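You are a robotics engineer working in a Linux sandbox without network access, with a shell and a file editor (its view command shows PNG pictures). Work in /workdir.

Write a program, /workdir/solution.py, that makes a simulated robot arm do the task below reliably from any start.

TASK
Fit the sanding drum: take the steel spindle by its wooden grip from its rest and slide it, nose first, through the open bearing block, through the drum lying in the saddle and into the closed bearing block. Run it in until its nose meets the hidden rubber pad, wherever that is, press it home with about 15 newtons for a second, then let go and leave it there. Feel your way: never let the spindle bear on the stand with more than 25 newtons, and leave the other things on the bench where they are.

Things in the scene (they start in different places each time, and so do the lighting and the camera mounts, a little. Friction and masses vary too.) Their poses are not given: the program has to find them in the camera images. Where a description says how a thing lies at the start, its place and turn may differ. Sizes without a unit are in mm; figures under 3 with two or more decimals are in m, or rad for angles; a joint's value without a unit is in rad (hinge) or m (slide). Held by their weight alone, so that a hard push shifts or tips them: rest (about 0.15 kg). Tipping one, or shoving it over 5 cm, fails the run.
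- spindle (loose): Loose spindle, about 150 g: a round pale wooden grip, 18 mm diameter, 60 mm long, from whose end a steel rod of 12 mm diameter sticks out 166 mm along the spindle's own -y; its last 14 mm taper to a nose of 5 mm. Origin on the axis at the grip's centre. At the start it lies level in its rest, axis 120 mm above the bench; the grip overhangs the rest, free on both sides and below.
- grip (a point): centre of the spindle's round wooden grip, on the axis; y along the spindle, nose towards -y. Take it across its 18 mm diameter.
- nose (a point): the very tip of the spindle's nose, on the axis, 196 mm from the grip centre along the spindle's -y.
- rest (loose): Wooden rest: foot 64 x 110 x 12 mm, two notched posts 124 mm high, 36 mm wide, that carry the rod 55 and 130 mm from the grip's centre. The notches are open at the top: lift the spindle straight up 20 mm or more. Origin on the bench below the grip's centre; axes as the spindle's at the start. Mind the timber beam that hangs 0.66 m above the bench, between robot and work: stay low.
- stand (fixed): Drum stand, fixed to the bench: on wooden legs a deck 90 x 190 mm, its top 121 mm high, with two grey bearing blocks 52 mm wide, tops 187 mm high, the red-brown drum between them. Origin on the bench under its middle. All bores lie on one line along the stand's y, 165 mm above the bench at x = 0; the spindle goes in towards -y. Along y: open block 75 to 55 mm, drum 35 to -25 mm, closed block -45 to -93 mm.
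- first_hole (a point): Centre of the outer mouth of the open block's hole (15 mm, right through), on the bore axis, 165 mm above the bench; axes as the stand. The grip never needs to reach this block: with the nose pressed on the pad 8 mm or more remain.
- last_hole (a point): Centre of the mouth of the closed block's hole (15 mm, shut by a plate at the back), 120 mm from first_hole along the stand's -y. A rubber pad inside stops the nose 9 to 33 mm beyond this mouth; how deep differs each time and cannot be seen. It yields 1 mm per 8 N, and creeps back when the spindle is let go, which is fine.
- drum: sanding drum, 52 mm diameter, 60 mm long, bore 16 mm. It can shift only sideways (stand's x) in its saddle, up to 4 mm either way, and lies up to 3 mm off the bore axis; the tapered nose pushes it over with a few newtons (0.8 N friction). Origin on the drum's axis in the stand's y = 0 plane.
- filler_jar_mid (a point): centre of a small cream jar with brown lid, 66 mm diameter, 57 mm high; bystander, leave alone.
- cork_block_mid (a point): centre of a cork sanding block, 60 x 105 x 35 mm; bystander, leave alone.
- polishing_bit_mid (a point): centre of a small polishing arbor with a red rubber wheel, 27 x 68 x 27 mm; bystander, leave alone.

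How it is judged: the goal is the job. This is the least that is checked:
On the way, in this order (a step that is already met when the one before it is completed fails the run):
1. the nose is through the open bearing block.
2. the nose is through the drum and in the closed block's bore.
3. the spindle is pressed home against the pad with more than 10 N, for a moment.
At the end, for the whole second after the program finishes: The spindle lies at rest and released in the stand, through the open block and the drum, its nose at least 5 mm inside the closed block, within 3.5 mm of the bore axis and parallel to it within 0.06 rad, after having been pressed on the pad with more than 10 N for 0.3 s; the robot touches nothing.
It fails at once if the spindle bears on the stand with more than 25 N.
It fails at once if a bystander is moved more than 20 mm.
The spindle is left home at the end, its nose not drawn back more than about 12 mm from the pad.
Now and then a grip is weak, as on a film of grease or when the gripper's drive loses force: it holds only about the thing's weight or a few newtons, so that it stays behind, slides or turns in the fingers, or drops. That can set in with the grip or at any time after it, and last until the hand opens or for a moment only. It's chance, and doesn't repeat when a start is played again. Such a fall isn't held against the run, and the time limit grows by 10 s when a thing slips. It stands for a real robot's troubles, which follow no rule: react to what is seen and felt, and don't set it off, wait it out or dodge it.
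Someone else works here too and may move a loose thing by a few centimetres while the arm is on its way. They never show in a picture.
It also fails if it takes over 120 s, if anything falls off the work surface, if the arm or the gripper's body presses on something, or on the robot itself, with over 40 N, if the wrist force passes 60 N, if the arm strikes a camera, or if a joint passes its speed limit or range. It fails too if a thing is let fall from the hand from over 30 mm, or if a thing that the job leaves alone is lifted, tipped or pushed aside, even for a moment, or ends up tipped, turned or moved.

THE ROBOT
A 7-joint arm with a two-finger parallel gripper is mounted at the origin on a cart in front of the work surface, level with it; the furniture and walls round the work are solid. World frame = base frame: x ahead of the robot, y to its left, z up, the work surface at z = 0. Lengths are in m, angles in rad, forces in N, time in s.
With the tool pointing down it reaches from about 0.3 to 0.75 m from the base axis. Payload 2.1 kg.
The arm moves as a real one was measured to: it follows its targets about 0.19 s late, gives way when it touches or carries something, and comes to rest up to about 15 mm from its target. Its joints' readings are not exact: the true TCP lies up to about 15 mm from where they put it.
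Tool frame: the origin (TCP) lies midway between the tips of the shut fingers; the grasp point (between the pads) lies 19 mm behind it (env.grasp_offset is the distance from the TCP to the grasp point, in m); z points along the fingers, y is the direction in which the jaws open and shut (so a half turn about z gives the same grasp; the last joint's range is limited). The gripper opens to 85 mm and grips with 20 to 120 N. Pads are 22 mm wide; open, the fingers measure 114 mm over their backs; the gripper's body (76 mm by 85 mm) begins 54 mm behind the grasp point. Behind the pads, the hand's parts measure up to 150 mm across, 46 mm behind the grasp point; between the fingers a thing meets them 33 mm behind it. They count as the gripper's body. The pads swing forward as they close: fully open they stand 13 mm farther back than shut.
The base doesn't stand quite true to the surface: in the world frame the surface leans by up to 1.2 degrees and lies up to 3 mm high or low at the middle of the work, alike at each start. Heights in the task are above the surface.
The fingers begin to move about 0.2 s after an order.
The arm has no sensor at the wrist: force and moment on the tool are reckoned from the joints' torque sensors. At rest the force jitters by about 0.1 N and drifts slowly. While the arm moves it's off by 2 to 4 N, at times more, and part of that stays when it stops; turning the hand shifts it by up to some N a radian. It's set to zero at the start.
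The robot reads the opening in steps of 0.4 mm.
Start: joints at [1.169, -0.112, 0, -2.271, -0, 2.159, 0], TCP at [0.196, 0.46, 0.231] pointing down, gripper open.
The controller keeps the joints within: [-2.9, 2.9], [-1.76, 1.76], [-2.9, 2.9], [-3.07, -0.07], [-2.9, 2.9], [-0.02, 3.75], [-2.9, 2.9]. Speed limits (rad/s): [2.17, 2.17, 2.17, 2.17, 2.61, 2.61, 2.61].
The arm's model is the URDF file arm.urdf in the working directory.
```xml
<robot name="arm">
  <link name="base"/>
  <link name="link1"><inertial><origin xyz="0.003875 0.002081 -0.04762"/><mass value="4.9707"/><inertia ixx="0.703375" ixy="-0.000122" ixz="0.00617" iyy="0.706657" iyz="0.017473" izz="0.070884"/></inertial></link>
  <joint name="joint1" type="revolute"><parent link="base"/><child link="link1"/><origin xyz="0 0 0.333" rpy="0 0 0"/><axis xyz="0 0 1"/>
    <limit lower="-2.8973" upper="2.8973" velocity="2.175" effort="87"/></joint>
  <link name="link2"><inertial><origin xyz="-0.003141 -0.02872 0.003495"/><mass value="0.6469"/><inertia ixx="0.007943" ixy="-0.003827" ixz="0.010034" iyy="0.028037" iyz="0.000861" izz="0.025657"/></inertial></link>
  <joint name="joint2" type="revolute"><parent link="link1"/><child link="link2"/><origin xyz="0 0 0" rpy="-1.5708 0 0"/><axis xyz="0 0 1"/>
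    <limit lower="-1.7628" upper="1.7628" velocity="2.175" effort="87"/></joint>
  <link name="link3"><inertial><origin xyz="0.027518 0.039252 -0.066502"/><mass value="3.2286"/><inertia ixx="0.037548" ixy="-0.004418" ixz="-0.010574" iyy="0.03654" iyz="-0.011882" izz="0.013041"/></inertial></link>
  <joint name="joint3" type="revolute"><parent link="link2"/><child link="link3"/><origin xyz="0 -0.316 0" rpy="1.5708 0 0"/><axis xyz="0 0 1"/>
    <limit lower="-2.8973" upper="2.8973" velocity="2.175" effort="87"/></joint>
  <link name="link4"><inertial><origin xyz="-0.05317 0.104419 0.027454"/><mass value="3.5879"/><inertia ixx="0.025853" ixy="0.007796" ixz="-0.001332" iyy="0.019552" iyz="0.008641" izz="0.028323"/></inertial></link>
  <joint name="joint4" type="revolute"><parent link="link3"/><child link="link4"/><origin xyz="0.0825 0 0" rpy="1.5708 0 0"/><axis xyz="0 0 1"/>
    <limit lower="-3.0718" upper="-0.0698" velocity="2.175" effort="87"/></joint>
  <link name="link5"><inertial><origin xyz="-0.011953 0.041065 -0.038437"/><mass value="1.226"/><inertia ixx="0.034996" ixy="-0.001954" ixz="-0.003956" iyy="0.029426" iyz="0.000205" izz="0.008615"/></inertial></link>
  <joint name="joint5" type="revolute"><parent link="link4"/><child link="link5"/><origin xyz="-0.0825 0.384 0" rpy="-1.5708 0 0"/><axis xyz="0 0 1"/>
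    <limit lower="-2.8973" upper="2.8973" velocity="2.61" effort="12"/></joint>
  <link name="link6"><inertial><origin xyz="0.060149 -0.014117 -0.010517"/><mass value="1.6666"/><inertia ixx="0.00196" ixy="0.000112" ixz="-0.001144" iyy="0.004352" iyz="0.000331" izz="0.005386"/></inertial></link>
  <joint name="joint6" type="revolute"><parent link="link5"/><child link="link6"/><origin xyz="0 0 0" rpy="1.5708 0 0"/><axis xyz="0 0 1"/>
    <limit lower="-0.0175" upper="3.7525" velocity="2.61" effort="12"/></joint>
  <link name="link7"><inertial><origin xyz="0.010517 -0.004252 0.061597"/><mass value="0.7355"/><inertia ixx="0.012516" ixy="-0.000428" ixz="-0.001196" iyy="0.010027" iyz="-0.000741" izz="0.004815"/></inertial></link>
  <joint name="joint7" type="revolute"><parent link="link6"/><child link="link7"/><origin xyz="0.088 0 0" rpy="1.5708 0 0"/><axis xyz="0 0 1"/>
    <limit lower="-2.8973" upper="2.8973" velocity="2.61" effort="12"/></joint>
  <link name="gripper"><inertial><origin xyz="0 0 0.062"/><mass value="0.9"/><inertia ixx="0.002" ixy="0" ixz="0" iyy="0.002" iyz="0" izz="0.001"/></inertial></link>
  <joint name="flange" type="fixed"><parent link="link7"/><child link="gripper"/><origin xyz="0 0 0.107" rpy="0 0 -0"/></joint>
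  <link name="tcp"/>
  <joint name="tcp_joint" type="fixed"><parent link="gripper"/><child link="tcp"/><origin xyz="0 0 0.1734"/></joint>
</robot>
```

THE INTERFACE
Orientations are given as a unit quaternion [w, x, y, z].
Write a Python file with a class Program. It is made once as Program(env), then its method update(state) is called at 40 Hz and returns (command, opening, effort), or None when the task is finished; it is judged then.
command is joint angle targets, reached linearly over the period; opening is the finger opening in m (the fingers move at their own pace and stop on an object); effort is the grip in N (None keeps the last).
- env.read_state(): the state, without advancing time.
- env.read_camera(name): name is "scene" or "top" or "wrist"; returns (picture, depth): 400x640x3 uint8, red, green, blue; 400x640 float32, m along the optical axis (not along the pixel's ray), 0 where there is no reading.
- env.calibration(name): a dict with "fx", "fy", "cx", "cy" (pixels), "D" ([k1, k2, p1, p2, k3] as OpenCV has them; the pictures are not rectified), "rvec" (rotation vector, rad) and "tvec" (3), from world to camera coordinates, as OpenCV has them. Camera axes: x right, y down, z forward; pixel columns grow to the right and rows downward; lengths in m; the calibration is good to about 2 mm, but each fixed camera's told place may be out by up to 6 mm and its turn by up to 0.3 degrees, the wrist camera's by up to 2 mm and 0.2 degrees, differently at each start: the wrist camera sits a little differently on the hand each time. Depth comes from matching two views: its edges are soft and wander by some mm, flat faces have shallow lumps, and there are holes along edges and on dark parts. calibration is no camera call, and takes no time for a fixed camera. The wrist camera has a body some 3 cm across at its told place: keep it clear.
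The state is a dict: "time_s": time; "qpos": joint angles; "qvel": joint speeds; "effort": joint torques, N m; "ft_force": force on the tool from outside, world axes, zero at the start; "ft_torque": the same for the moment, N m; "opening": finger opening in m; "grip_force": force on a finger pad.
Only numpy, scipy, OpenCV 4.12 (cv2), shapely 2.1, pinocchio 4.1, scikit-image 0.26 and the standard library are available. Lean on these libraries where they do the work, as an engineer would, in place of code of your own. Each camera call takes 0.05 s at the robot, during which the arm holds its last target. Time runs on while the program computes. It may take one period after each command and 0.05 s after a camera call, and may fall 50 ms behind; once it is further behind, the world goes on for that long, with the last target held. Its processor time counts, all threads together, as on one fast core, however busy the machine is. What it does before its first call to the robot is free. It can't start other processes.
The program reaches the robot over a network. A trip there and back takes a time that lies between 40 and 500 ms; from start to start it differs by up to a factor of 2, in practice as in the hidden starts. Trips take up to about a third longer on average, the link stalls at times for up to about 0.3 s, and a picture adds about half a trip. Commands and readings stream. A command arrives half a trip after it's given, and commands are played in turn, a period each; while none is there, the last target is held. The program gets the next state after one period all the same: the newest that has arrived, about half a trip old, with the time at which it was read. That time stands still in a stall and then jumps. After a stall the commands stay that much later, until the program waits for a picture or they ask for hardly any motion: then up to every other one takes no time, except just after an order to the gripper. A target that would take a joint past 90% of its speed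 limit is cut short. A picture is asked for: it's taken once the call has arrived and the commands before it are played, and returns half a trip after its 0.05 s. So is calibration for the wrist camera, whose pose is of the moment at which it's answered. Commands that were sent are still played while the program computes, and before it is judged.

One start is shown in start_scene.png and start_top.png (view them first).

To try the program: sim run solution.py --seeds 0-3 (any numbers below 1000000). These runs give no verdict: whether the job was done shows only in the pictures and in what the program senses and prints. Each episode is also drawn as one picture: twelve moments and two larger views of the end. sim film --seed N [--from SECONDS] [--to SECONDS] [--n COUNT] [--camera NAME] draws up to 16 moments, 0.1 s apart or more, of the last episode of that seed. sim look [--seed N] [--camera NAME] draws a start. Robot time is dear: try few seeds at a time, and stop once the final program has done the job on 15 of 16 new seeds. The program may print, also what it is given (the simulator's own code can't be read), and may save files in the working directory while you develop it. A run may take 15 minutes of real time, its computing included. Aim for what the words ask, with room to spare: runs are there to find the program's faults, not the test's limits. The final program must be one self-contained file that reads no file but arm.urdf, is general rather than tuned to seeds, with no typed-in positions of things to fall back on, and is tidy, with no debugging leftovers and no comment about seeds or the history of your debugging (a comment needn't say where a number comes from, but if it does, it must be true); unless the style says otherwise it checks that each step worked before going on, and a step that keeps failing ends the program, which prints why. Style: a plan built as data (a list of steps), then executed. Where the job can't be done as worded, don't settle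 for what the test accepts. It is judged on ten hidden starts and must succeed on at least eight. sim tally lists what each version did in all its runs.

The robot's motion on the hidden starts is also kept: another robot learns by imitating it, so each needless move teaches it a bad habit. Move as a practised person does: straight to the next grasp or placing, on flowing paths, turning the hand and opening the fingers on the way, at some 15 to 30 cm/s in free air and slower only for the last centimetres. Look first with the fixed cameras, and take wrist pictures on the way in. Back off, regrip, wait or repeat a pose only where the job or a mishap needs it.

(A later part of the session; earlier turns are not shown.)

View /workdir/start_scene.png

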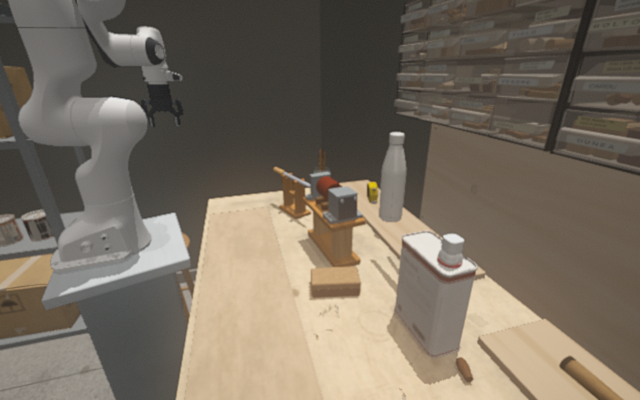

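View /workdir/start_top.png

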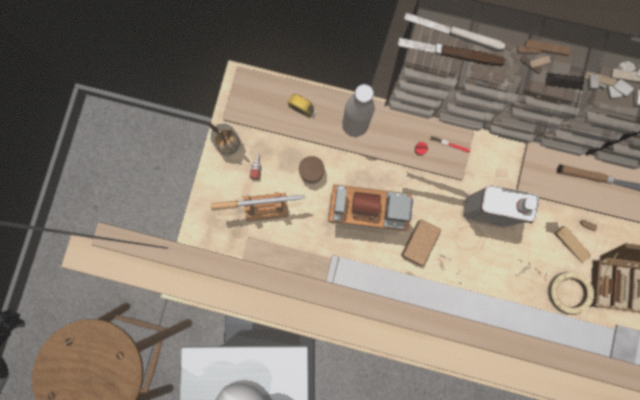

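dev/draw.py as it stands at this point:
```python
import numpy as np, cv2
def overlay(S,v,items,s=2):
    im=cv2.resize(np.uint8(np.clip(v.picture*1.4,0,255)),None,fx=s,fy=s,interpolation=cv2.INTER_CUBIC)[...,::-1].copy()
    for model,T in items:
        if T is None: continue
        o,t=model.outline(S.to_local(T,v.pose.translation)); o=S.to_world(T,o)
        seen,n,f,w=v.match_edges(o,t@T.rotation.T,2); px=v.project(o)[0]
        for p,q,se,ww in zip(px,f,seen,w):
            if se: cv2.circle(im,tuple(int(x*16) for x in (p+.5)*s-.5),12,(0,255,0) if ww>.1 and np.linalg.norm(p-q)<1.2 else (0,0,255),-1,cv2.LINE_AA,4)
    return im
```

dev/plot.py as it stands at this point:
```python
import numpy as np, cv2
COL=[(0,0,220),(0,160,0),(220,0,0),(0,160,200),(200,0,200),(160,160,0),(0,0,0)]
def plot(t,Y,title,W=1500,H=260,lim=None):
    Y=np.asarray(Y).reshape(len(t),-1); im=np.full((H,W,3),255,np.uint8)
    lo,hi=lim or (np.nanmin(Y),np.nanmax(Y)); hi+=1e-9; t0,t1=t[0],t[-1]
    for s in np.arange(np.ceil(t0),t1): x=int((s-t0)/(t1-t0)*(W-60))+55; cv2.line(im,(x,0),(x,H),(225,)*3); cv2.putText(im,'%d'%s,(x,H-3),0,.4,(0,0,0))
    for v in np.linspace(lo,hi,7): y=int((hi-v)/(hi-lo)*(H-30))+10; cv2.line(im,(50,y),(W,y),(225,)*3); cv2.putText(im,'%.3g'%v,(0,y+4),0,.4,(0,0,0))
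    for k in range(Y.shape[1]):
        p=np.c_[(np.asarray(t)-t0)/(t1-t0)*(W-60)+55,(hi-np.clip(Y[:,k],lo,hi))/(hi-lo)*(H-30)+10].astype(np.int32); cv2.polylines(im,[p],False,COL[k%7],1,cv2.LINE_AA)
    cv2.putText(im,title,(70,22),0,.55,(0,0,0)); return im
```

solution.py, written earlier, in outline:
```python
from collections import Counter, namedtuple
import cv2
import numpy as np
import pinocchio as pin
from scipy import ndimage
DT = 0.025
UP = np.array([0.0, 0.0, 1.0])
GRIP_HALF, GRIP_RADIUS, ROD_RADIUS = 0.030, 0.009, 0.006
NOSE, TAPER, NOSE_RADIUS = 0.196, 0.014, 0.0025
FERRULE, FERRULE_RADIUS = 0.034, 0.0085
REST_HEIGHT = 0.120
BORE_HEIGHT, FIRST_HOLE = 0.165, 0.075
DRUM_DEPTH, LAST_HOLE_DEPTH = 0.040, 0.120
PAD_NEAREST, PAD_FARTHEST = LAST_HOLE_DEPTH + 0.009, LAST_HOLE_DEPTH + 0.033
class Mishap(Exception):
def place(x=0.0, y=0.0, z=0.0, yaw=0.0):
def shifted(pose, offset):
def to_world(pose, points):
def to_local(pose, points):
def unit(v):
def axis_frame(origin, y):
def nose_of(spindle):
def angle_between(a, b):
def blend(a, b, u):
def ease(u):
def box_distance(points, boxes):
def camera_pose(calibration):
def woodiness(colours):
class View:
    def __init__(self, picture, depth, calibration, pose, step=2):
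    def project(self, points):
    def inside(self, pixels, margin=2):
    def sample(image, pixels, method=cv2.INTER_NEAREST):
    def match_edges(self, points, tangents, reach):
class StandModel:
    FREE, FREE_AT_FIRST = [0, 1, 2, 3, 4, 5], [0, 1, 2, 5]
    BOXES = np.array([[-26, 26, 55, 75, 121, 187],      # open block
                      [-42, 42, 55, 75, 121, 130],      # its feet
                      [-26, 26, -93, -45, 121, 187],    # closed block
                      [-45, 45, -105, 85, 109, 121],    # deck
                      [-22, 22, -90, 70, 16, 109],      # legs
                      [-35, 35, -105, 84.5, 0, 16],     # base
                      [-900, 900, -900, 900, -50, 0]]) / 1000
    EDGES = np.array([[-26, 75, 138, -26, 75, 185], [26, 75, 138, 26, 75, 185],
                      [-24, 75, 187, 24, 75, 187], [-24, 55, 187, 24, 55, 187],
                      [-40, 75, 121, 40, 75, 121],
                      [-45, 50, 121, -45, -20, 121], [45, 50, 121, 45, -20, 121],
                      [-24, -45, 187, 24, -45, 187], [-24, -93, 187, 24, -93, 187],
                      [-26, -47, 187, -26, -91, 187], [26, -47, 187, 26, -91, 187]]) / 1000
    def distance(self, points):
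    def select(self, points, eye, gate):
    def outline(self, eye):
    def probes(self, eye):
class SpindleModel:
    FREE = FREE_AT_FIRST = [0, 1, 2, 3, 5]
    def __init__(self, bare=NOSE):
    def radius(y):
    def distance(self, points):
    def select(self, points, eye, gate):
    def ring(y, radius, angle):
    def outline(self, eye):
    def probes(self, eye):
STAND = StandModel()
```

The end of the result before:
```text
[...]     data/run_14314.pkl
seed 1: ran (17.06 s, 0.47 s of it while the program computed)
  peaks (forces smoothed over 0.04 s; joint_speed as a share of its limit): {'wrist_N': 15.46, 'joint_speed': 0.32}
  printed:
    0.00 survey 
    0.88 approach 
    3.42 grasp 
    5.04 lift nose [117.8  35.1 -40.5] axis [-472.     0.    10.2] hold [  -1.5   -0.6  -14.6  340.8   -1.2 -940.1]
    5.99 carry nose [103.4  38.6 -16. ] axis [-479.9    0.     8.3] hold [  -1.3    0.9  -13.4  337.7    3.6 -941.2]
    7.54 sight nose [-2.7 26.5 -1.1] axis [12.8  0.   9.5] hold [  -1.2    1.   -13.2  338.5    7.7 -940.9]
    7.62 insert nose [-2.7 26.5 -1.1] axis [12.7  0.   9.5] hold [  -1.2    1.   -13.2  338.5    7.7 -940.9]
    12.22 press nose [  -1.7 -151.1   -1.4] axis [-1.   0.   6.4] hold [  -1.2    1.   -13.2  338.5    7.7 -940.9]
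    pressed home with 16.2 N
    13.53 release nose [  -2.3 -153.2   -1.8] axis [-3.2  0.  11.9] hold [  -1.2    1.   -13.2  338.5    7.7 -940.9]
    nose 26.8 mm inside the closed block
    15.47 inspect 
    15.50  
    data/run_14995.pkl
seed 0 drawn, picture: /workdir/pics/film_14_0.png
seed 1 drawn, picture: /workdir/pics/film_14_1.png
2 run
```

```bash
cd /workdir; cat > dev/show.py <<'E'
import sys,pickle; sys.path.insert(0,'dev'); sys.path.insert(0,'.')
import solution as S; from solution import *; from draw import *; from plot import *
np.set_printoptions(precision=1,suppress=True,linewidth=200)
d=pickle.load(open('data/run_%s.pkl'%sys.argv[1],'rb')); L=d['log'][1:]; A=Arm()
t=np.array([l['st']['time_s'] for l in L]); H=[A.pose(l['st']['qpos']) for l in L]; D=[A.pose(l['q']) for l in L]
nose=[];des=[];ax=[]
for l,h,e in zip(L,H,D):
    st=pin.SE3(l['stand']); 
    if l['hold'] is None: nose.append([0,0]);des.append([0,0]);ax.append([0,0]); continue
    ho=pin.SE3(l['hold']); nose.append((to_local(st,nose_of(h*ho))[[0,2]]-[0,.165])*1e3); des.append((to_local(st,nose_of(e*ho))[[0,2]]-[0,.165])*1e3); ax.append((st.rotation.T@(h*ho).rotation[:,1])[[0,2]]*1e3)
sp=[np.linalg.norm((A.jacobian(l['st']['qpos'],A.tcp)@l['st']['qvel'])[:3])*1e3 for l in L]
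cv2.imwrite('pics/p.png',np.vstack([plot(t,[(h.translation-e.translation)*1e3 for h,e in zip(H,D)],'tcp err',lim=(-30,30),H=200),plot(t,np.c_[nose,des],'nose x z, desired',lim=(-6,6)),plot(t,ax,'axis x z mrad',lim=(-30,30),H=200),plot(t,[np.r_[l['st']['ft_force'],l['push']] for l in L],'F'),plot(t,np.c_[sp,[l['st']['opening']*1e3 for l in L],[l['st']['grip_force'] for l in L]],'speed opening grip')]))
ims=[]
for p in d['pics']:
    v=View(p['picture'],p['depth'],p['lens'],pin.SE3(p['pose'])); st=fit(v,STAND,pin.SE3(p['stand']),COARSE+FINE)
    g=pin.SE3(p['hand'])*pin.SE3(p['hold']) if p['hold'] is not None else pin.SE3(p['spindle'])
    dep=FIRST_HOLE-to_local(st,nose_of(g))[1]; bare=NOSE-.01-dep if dep>0 and abs(to_local(st,nose_of(g))[0])<.01 else NOSE
    s=fit_spindle(v,g,bare)
    if s is None: s=find_spindle(v,v.ranges>0)
    m=SpindleModel(bare)
    print(p['tag'],p['t'],'stand',st.translation*1e3,pin.rpy.matrixToRpy(st.rotation)*1e3,'%.2f'%support(v,STAND,st), *(() if s is None else ('sp %.2f'%support(v,m,s),'grip',to_local(st,s.translation)*1e3,'nose',to_local(st,nose_of(s))*1e3)))
    ims.append(overlay(S,v,[(STAND,st),(m,s)])[:,340:940])
while len(ims)%3: ims.append(ims[0]*0)
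cv2.imwrite('pics/w.png',np.vstack([np.hstack(ims[i:i+3]) for i in range(0,min(len(ims),9),3)]))
E
python dev/show.py 14314; cp pics/w.png pics/w0.png; python dev/show.py 14995
```

View /workdir/pics/w0.png

View /workdir/pics/w.png

View /workdir/pics/p.png

```text
approach 4.1917 stand [ 455.5 -267.     1.6] [  12.3  -16.  -134. ] 0.92 sp 0.91 grip [ 66.9 299.5 119.4] nose [114.  109.3 119.3]
lift 6.8 stand [ 453.5 -267.5    1.6] [  11.8  -14.2 -130.6] 0.92 sp 0.73 grip [ 71.6 284.5 119. ] nose [118.3  94.2 119.1]
approach 3.425 stand [ 486.2 -160.2    1.9] [ 19.8 -18.5   7.6] 0.89 sp 0.91 grip [  8.3 283.9 118.8] nose [102.6 112.1 118.5]
lift 5.9917 stand [ 485.1 -162.4    2.3] [ 16.3 -18.4   5.1] 0.85 sp 0.75 grip [  9.3 285.5 150.6] nose [103.4 113.6 149. ]
carry 7.5417 stand [ 489.  -165.6    5. ] [  5.6 -24.   11.9] 0.81 sp 0.76 grip [ -0.2 297.5 165.8] nose [ -2.7 101.5 163.9]
release 15.475 stand [ 486.6 -166.4    4.7] [ 11.5 -18.8   1.8] 0.84 sp 0.85 grip [ -0.2 124.1 163.1] nose [  2.1 -71.8 166.7]
```

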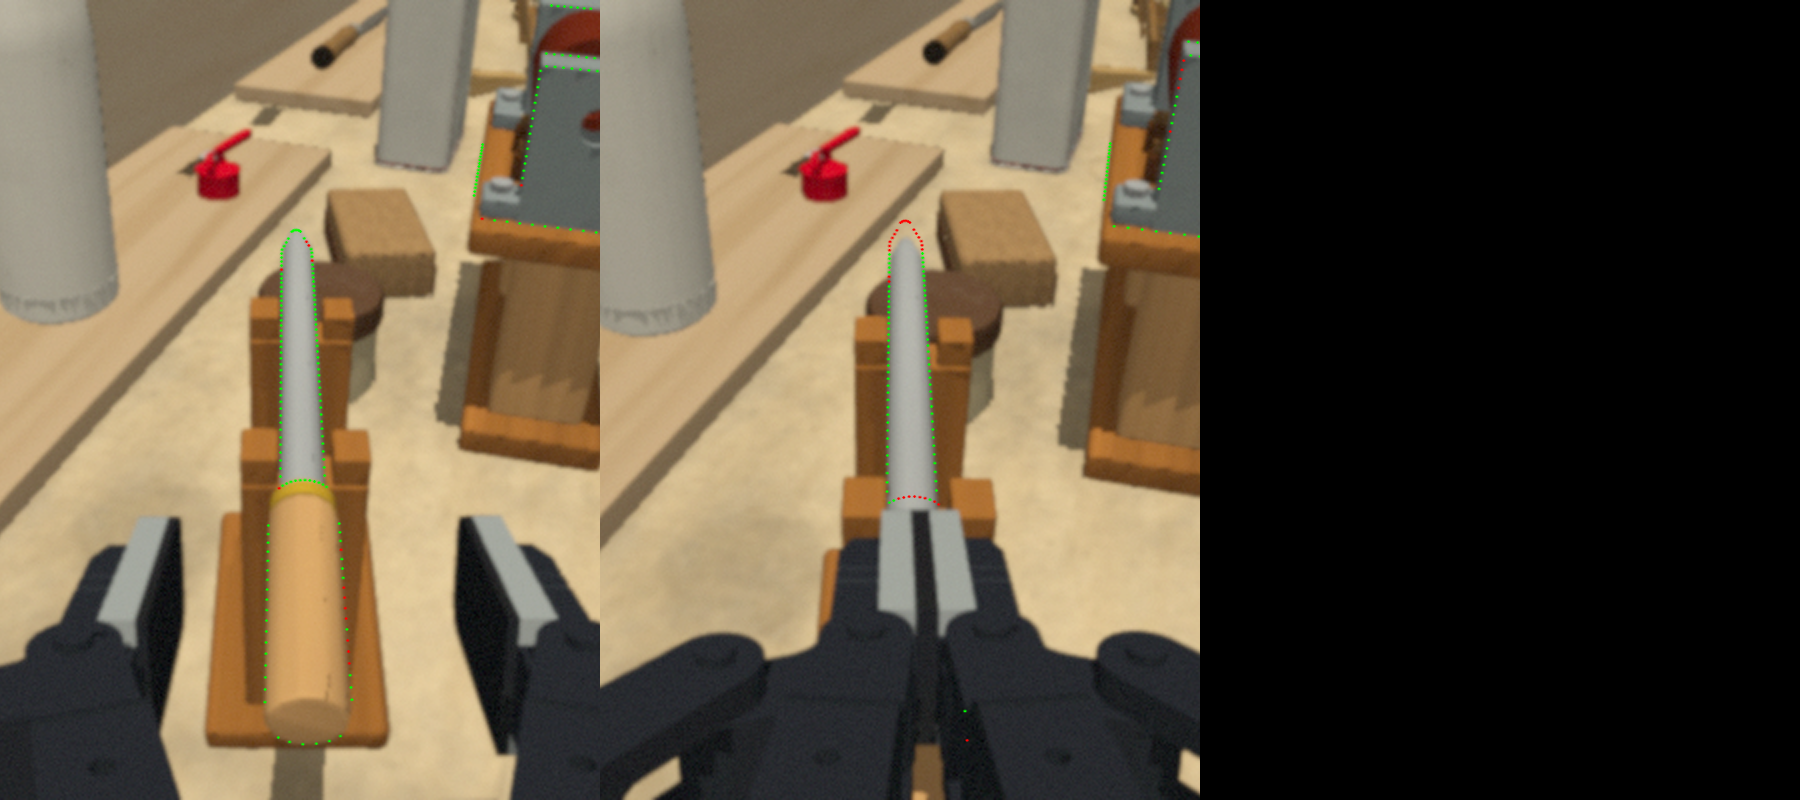

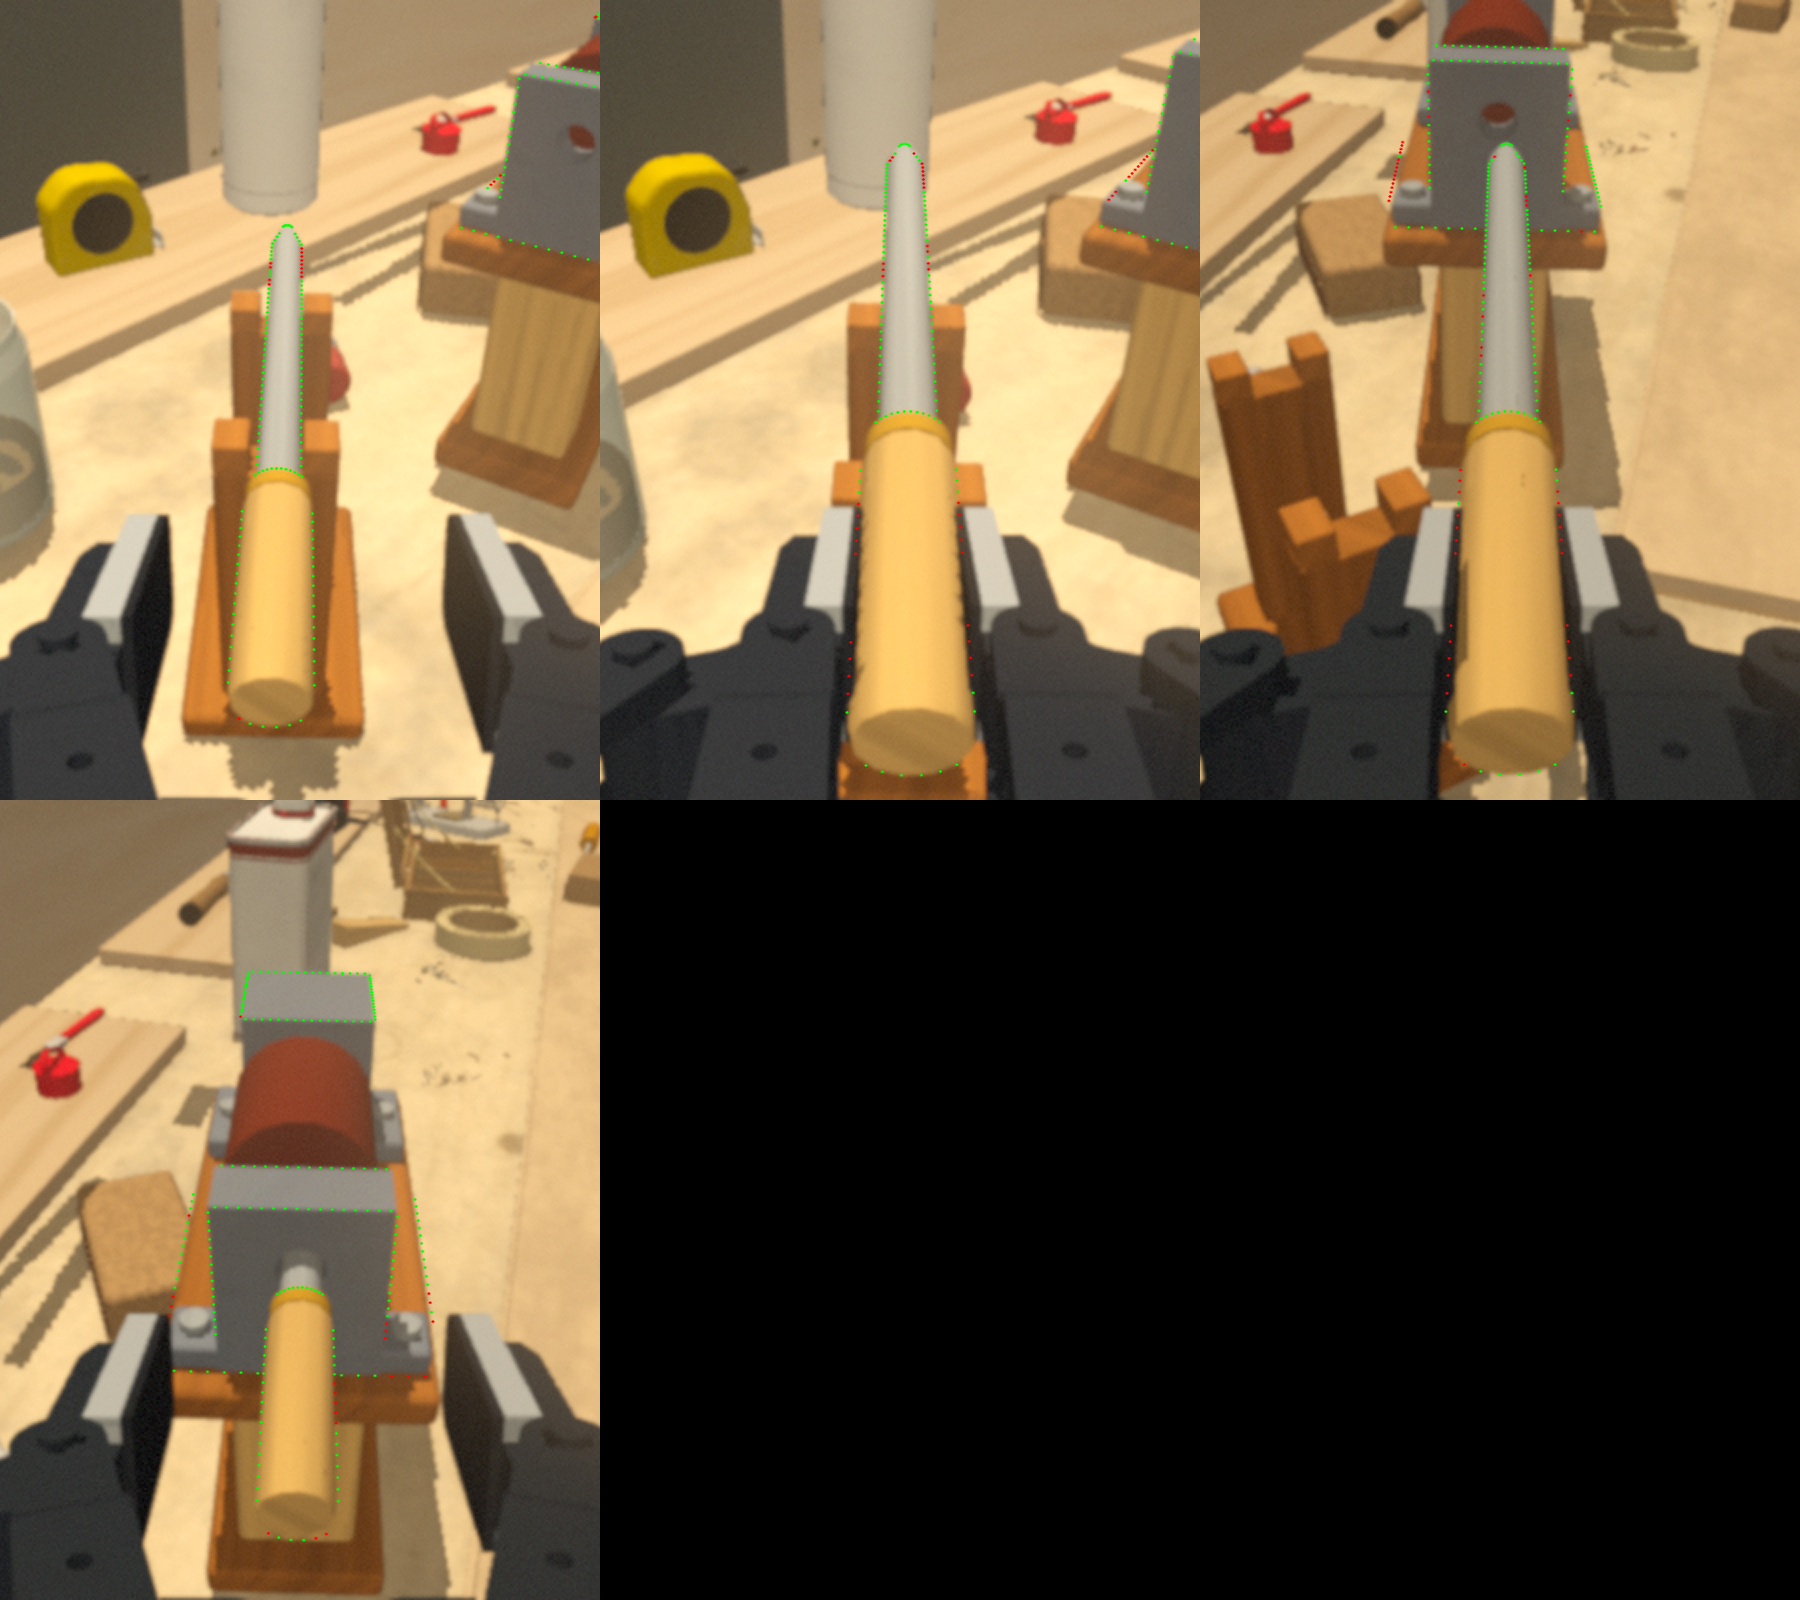

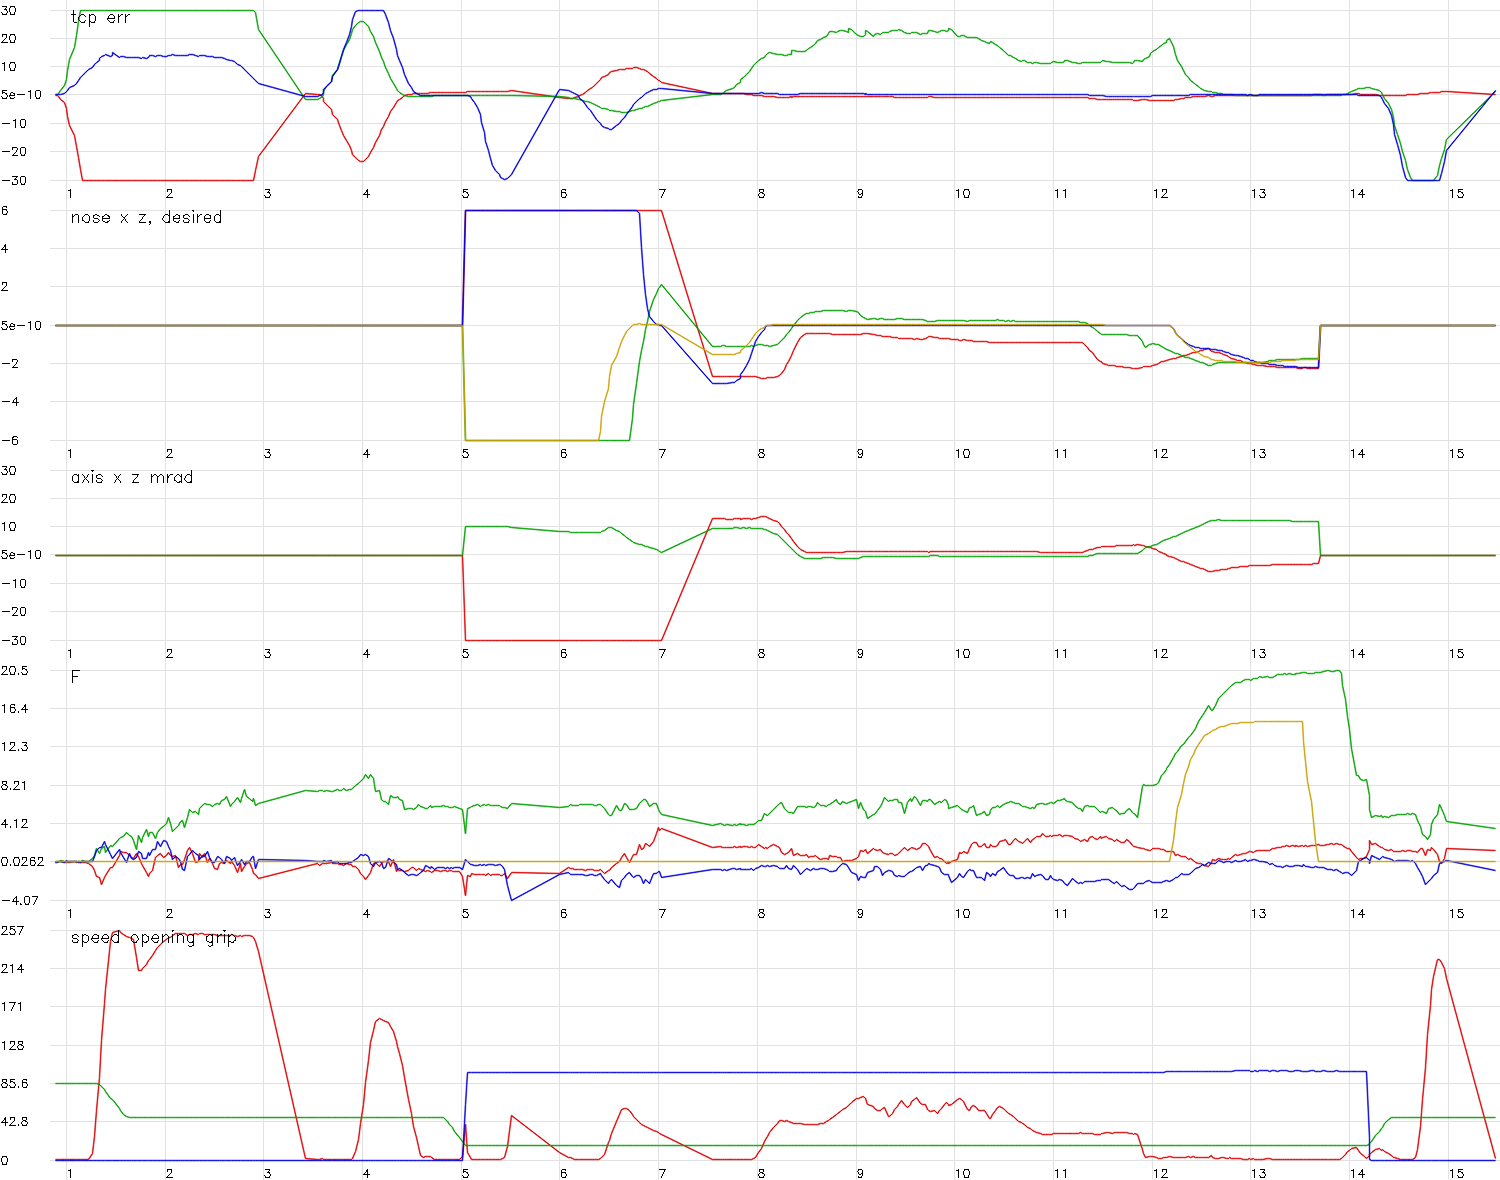

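```bash
cd /workdir; cat > dev/beam.py <<'E'
exec(open('dev/ik.py').read().split('for th in')[0])
# beam: near face through (0.255,-0.2) and (0.335,0.1), 0.08 wide, z .66-.76
a=np.array([.255,-.2]); d=np.array([.08,.3]); d/=np.linalg.norm(d); n=np.array([d[1],-d[0]])
def gap(q):
    pin.framesForwardKinematics(m,da,q); M=da.oMi
    e=M[4].translation; k=M[4].act(np.array([-.0825,.0,0])); w=M[5].translation; pts=[(e,.095),(M[6].translation,.08),(M[7].translation,.08)]
    pts+=[(k+(w-k)*u,.07) for u in np.linspace(0,1,12)]
    g=[]
    for p,r in pts:
        s=(p[:2]-a)@n; g.append(np.hypot(max(-s,s-.09,0),max(.66-p[2],0))-r)
    return min(g)
for th in (70,35,15):
  out=[]
  for p in ((.42,-.22,.165),(.52,-.22,.165),(.6,-.1,.165),(.42,-.15,.235),(.5,-.15,.235),(.55,0,.235),(.45,.1,.235),(.55,.1,.235),(.45,-.05,.03)):
    q=ik(pose(np.array([.5,.1,.15]),0,np.radians(70)),q0)[0]; q=ik(pose(np.array(p),0,np.radians(th)),q)[0]; out.append(gap(q)*1e3)
  print(th,np.array(out))
E
python dev/beam.py
```

```text
70 [25.96  3.35 22.9  47.06 18.15 37.22 81.06 63.29 66.23]
35 [ 41.05  -5.13 -13.3   41.69   0.78  -4.67  36.56   5.93  14.82]
15 [ 42.96 -11.63 -24.07  36.09  -6.32 -15.79  28.14  -9.65   9.3 ]
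```

```bash
cd /workdir; cat > dev/beam.py <<'E'
exec(open('dev/ik.py').read().split('for th in')[0])
np.set_printoptions(precision=0)
a=np.array([.262,-.2]); d=np.array([.08,.3]); d/=np.linalg.norm(d); n=np.array([d[1],-d[0]])
def gap(q):
    pin.framesForwardKinematics(m,da,q); M=da.oMi
    pts=[(M[4].act(np.array([0,0,z])),.062) for z in (-.06,0,.06)]+[(M[4].act(np.array([-.0825,y,0])),.062) for y in (.05,.08,.12,.17)]
    pts+=[(M[5].act(np.array([0,.08,z])),.035) for z in (-.2,-.13,-.06)]+[(M[5].act(np.array([0,y,0])),.062) for y in (0,.07)]+[(M[7].act(np.array([0,0,-.03])),.055)]
    g=[]
    for p,r in pts:
        s=(p[:2]-a)@n; g.append(np.hypot(max(-s,s-.09,0),max(.657-p[2],0))-r)
    return min(g)
def ik3(T,q,q3):
    for i in range(400):
        J=pin.computeFrameJacobian(m,da,q,F,pin.LOCAL_WORLD_ALIGNED); pin.framesForwardKinematics(m,da,q); M=da.oMf[F]
        e=np.r_[T.translation-M.translation,pin.log3(T.rotation@M.rotation.T),q3-q[2]]; J=np.vstack([J,np.eye(7)[2]])
        dq=J.T@np.linalg.solve(J@J.T+1e-4*np.eye(7),e); q=q+dq*min(1,.05/(abs(dq).max()+1e-12))
    return q
PP=((.42,-.22,.165),(.47,-.22,.165),(.52,-.22,.165),(.6,-.1,.165),(.42,-.15,.22),(.5,-.15,.22),(.55,0,.235),(.45,.1,.235),(.55,.1,.235),(.45,-.05,.03))
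for q3 in (None,-.9,-1.2):
 for th in (70,45,35):
  out=[]
  for p in PP:
    q=ik(pose(np.array([.5,.1,.15]),0,np.radians(70)),q0)[0]; T=pose(np.array(p),0,np.radians(th)); q=ik(T,q)[0] if q3 is None else ik3(T,q,q3); out.append(gap(q)*1e3)
  print(q3,th,np.array(out))
E
python dev/beam.py; sim look --seed 8 --camera scene
```

```text
None 70 [39. 23. 17. 44. 58. 31. 48. 92. 74. 94.]
None 45 [50. 24.  5.  4. 58. 19. 16. 60. 29. 45.]
None 35 [54. 25.  5. -2. 62. 14.  5. 56. 14. 34.]
-0.9 70 [ 45.  36.  39.  96.  59.  46.  90. 138. 133. 201.]
-0.9 45 [ 50.  26.  11.  38.  53.  20.  30.  71.  58. 103.]
-0.9 35 [54. 25.  9. 24. 58. 14. 14. 54. 37. 77.]
-1.2 70 [ 66.  77. 104. 188.  63.  75. 147. 191. 190. 472.]
-1.2 45 [ 49.  30.  32. 101.  50.  22.  55.  84.  96. 353.]
-1.2 35 [ 54.  26.  22.  76.  59.  13.  31.  52.  67. 280.]
picture: /workdir/pics/look_1.png
```

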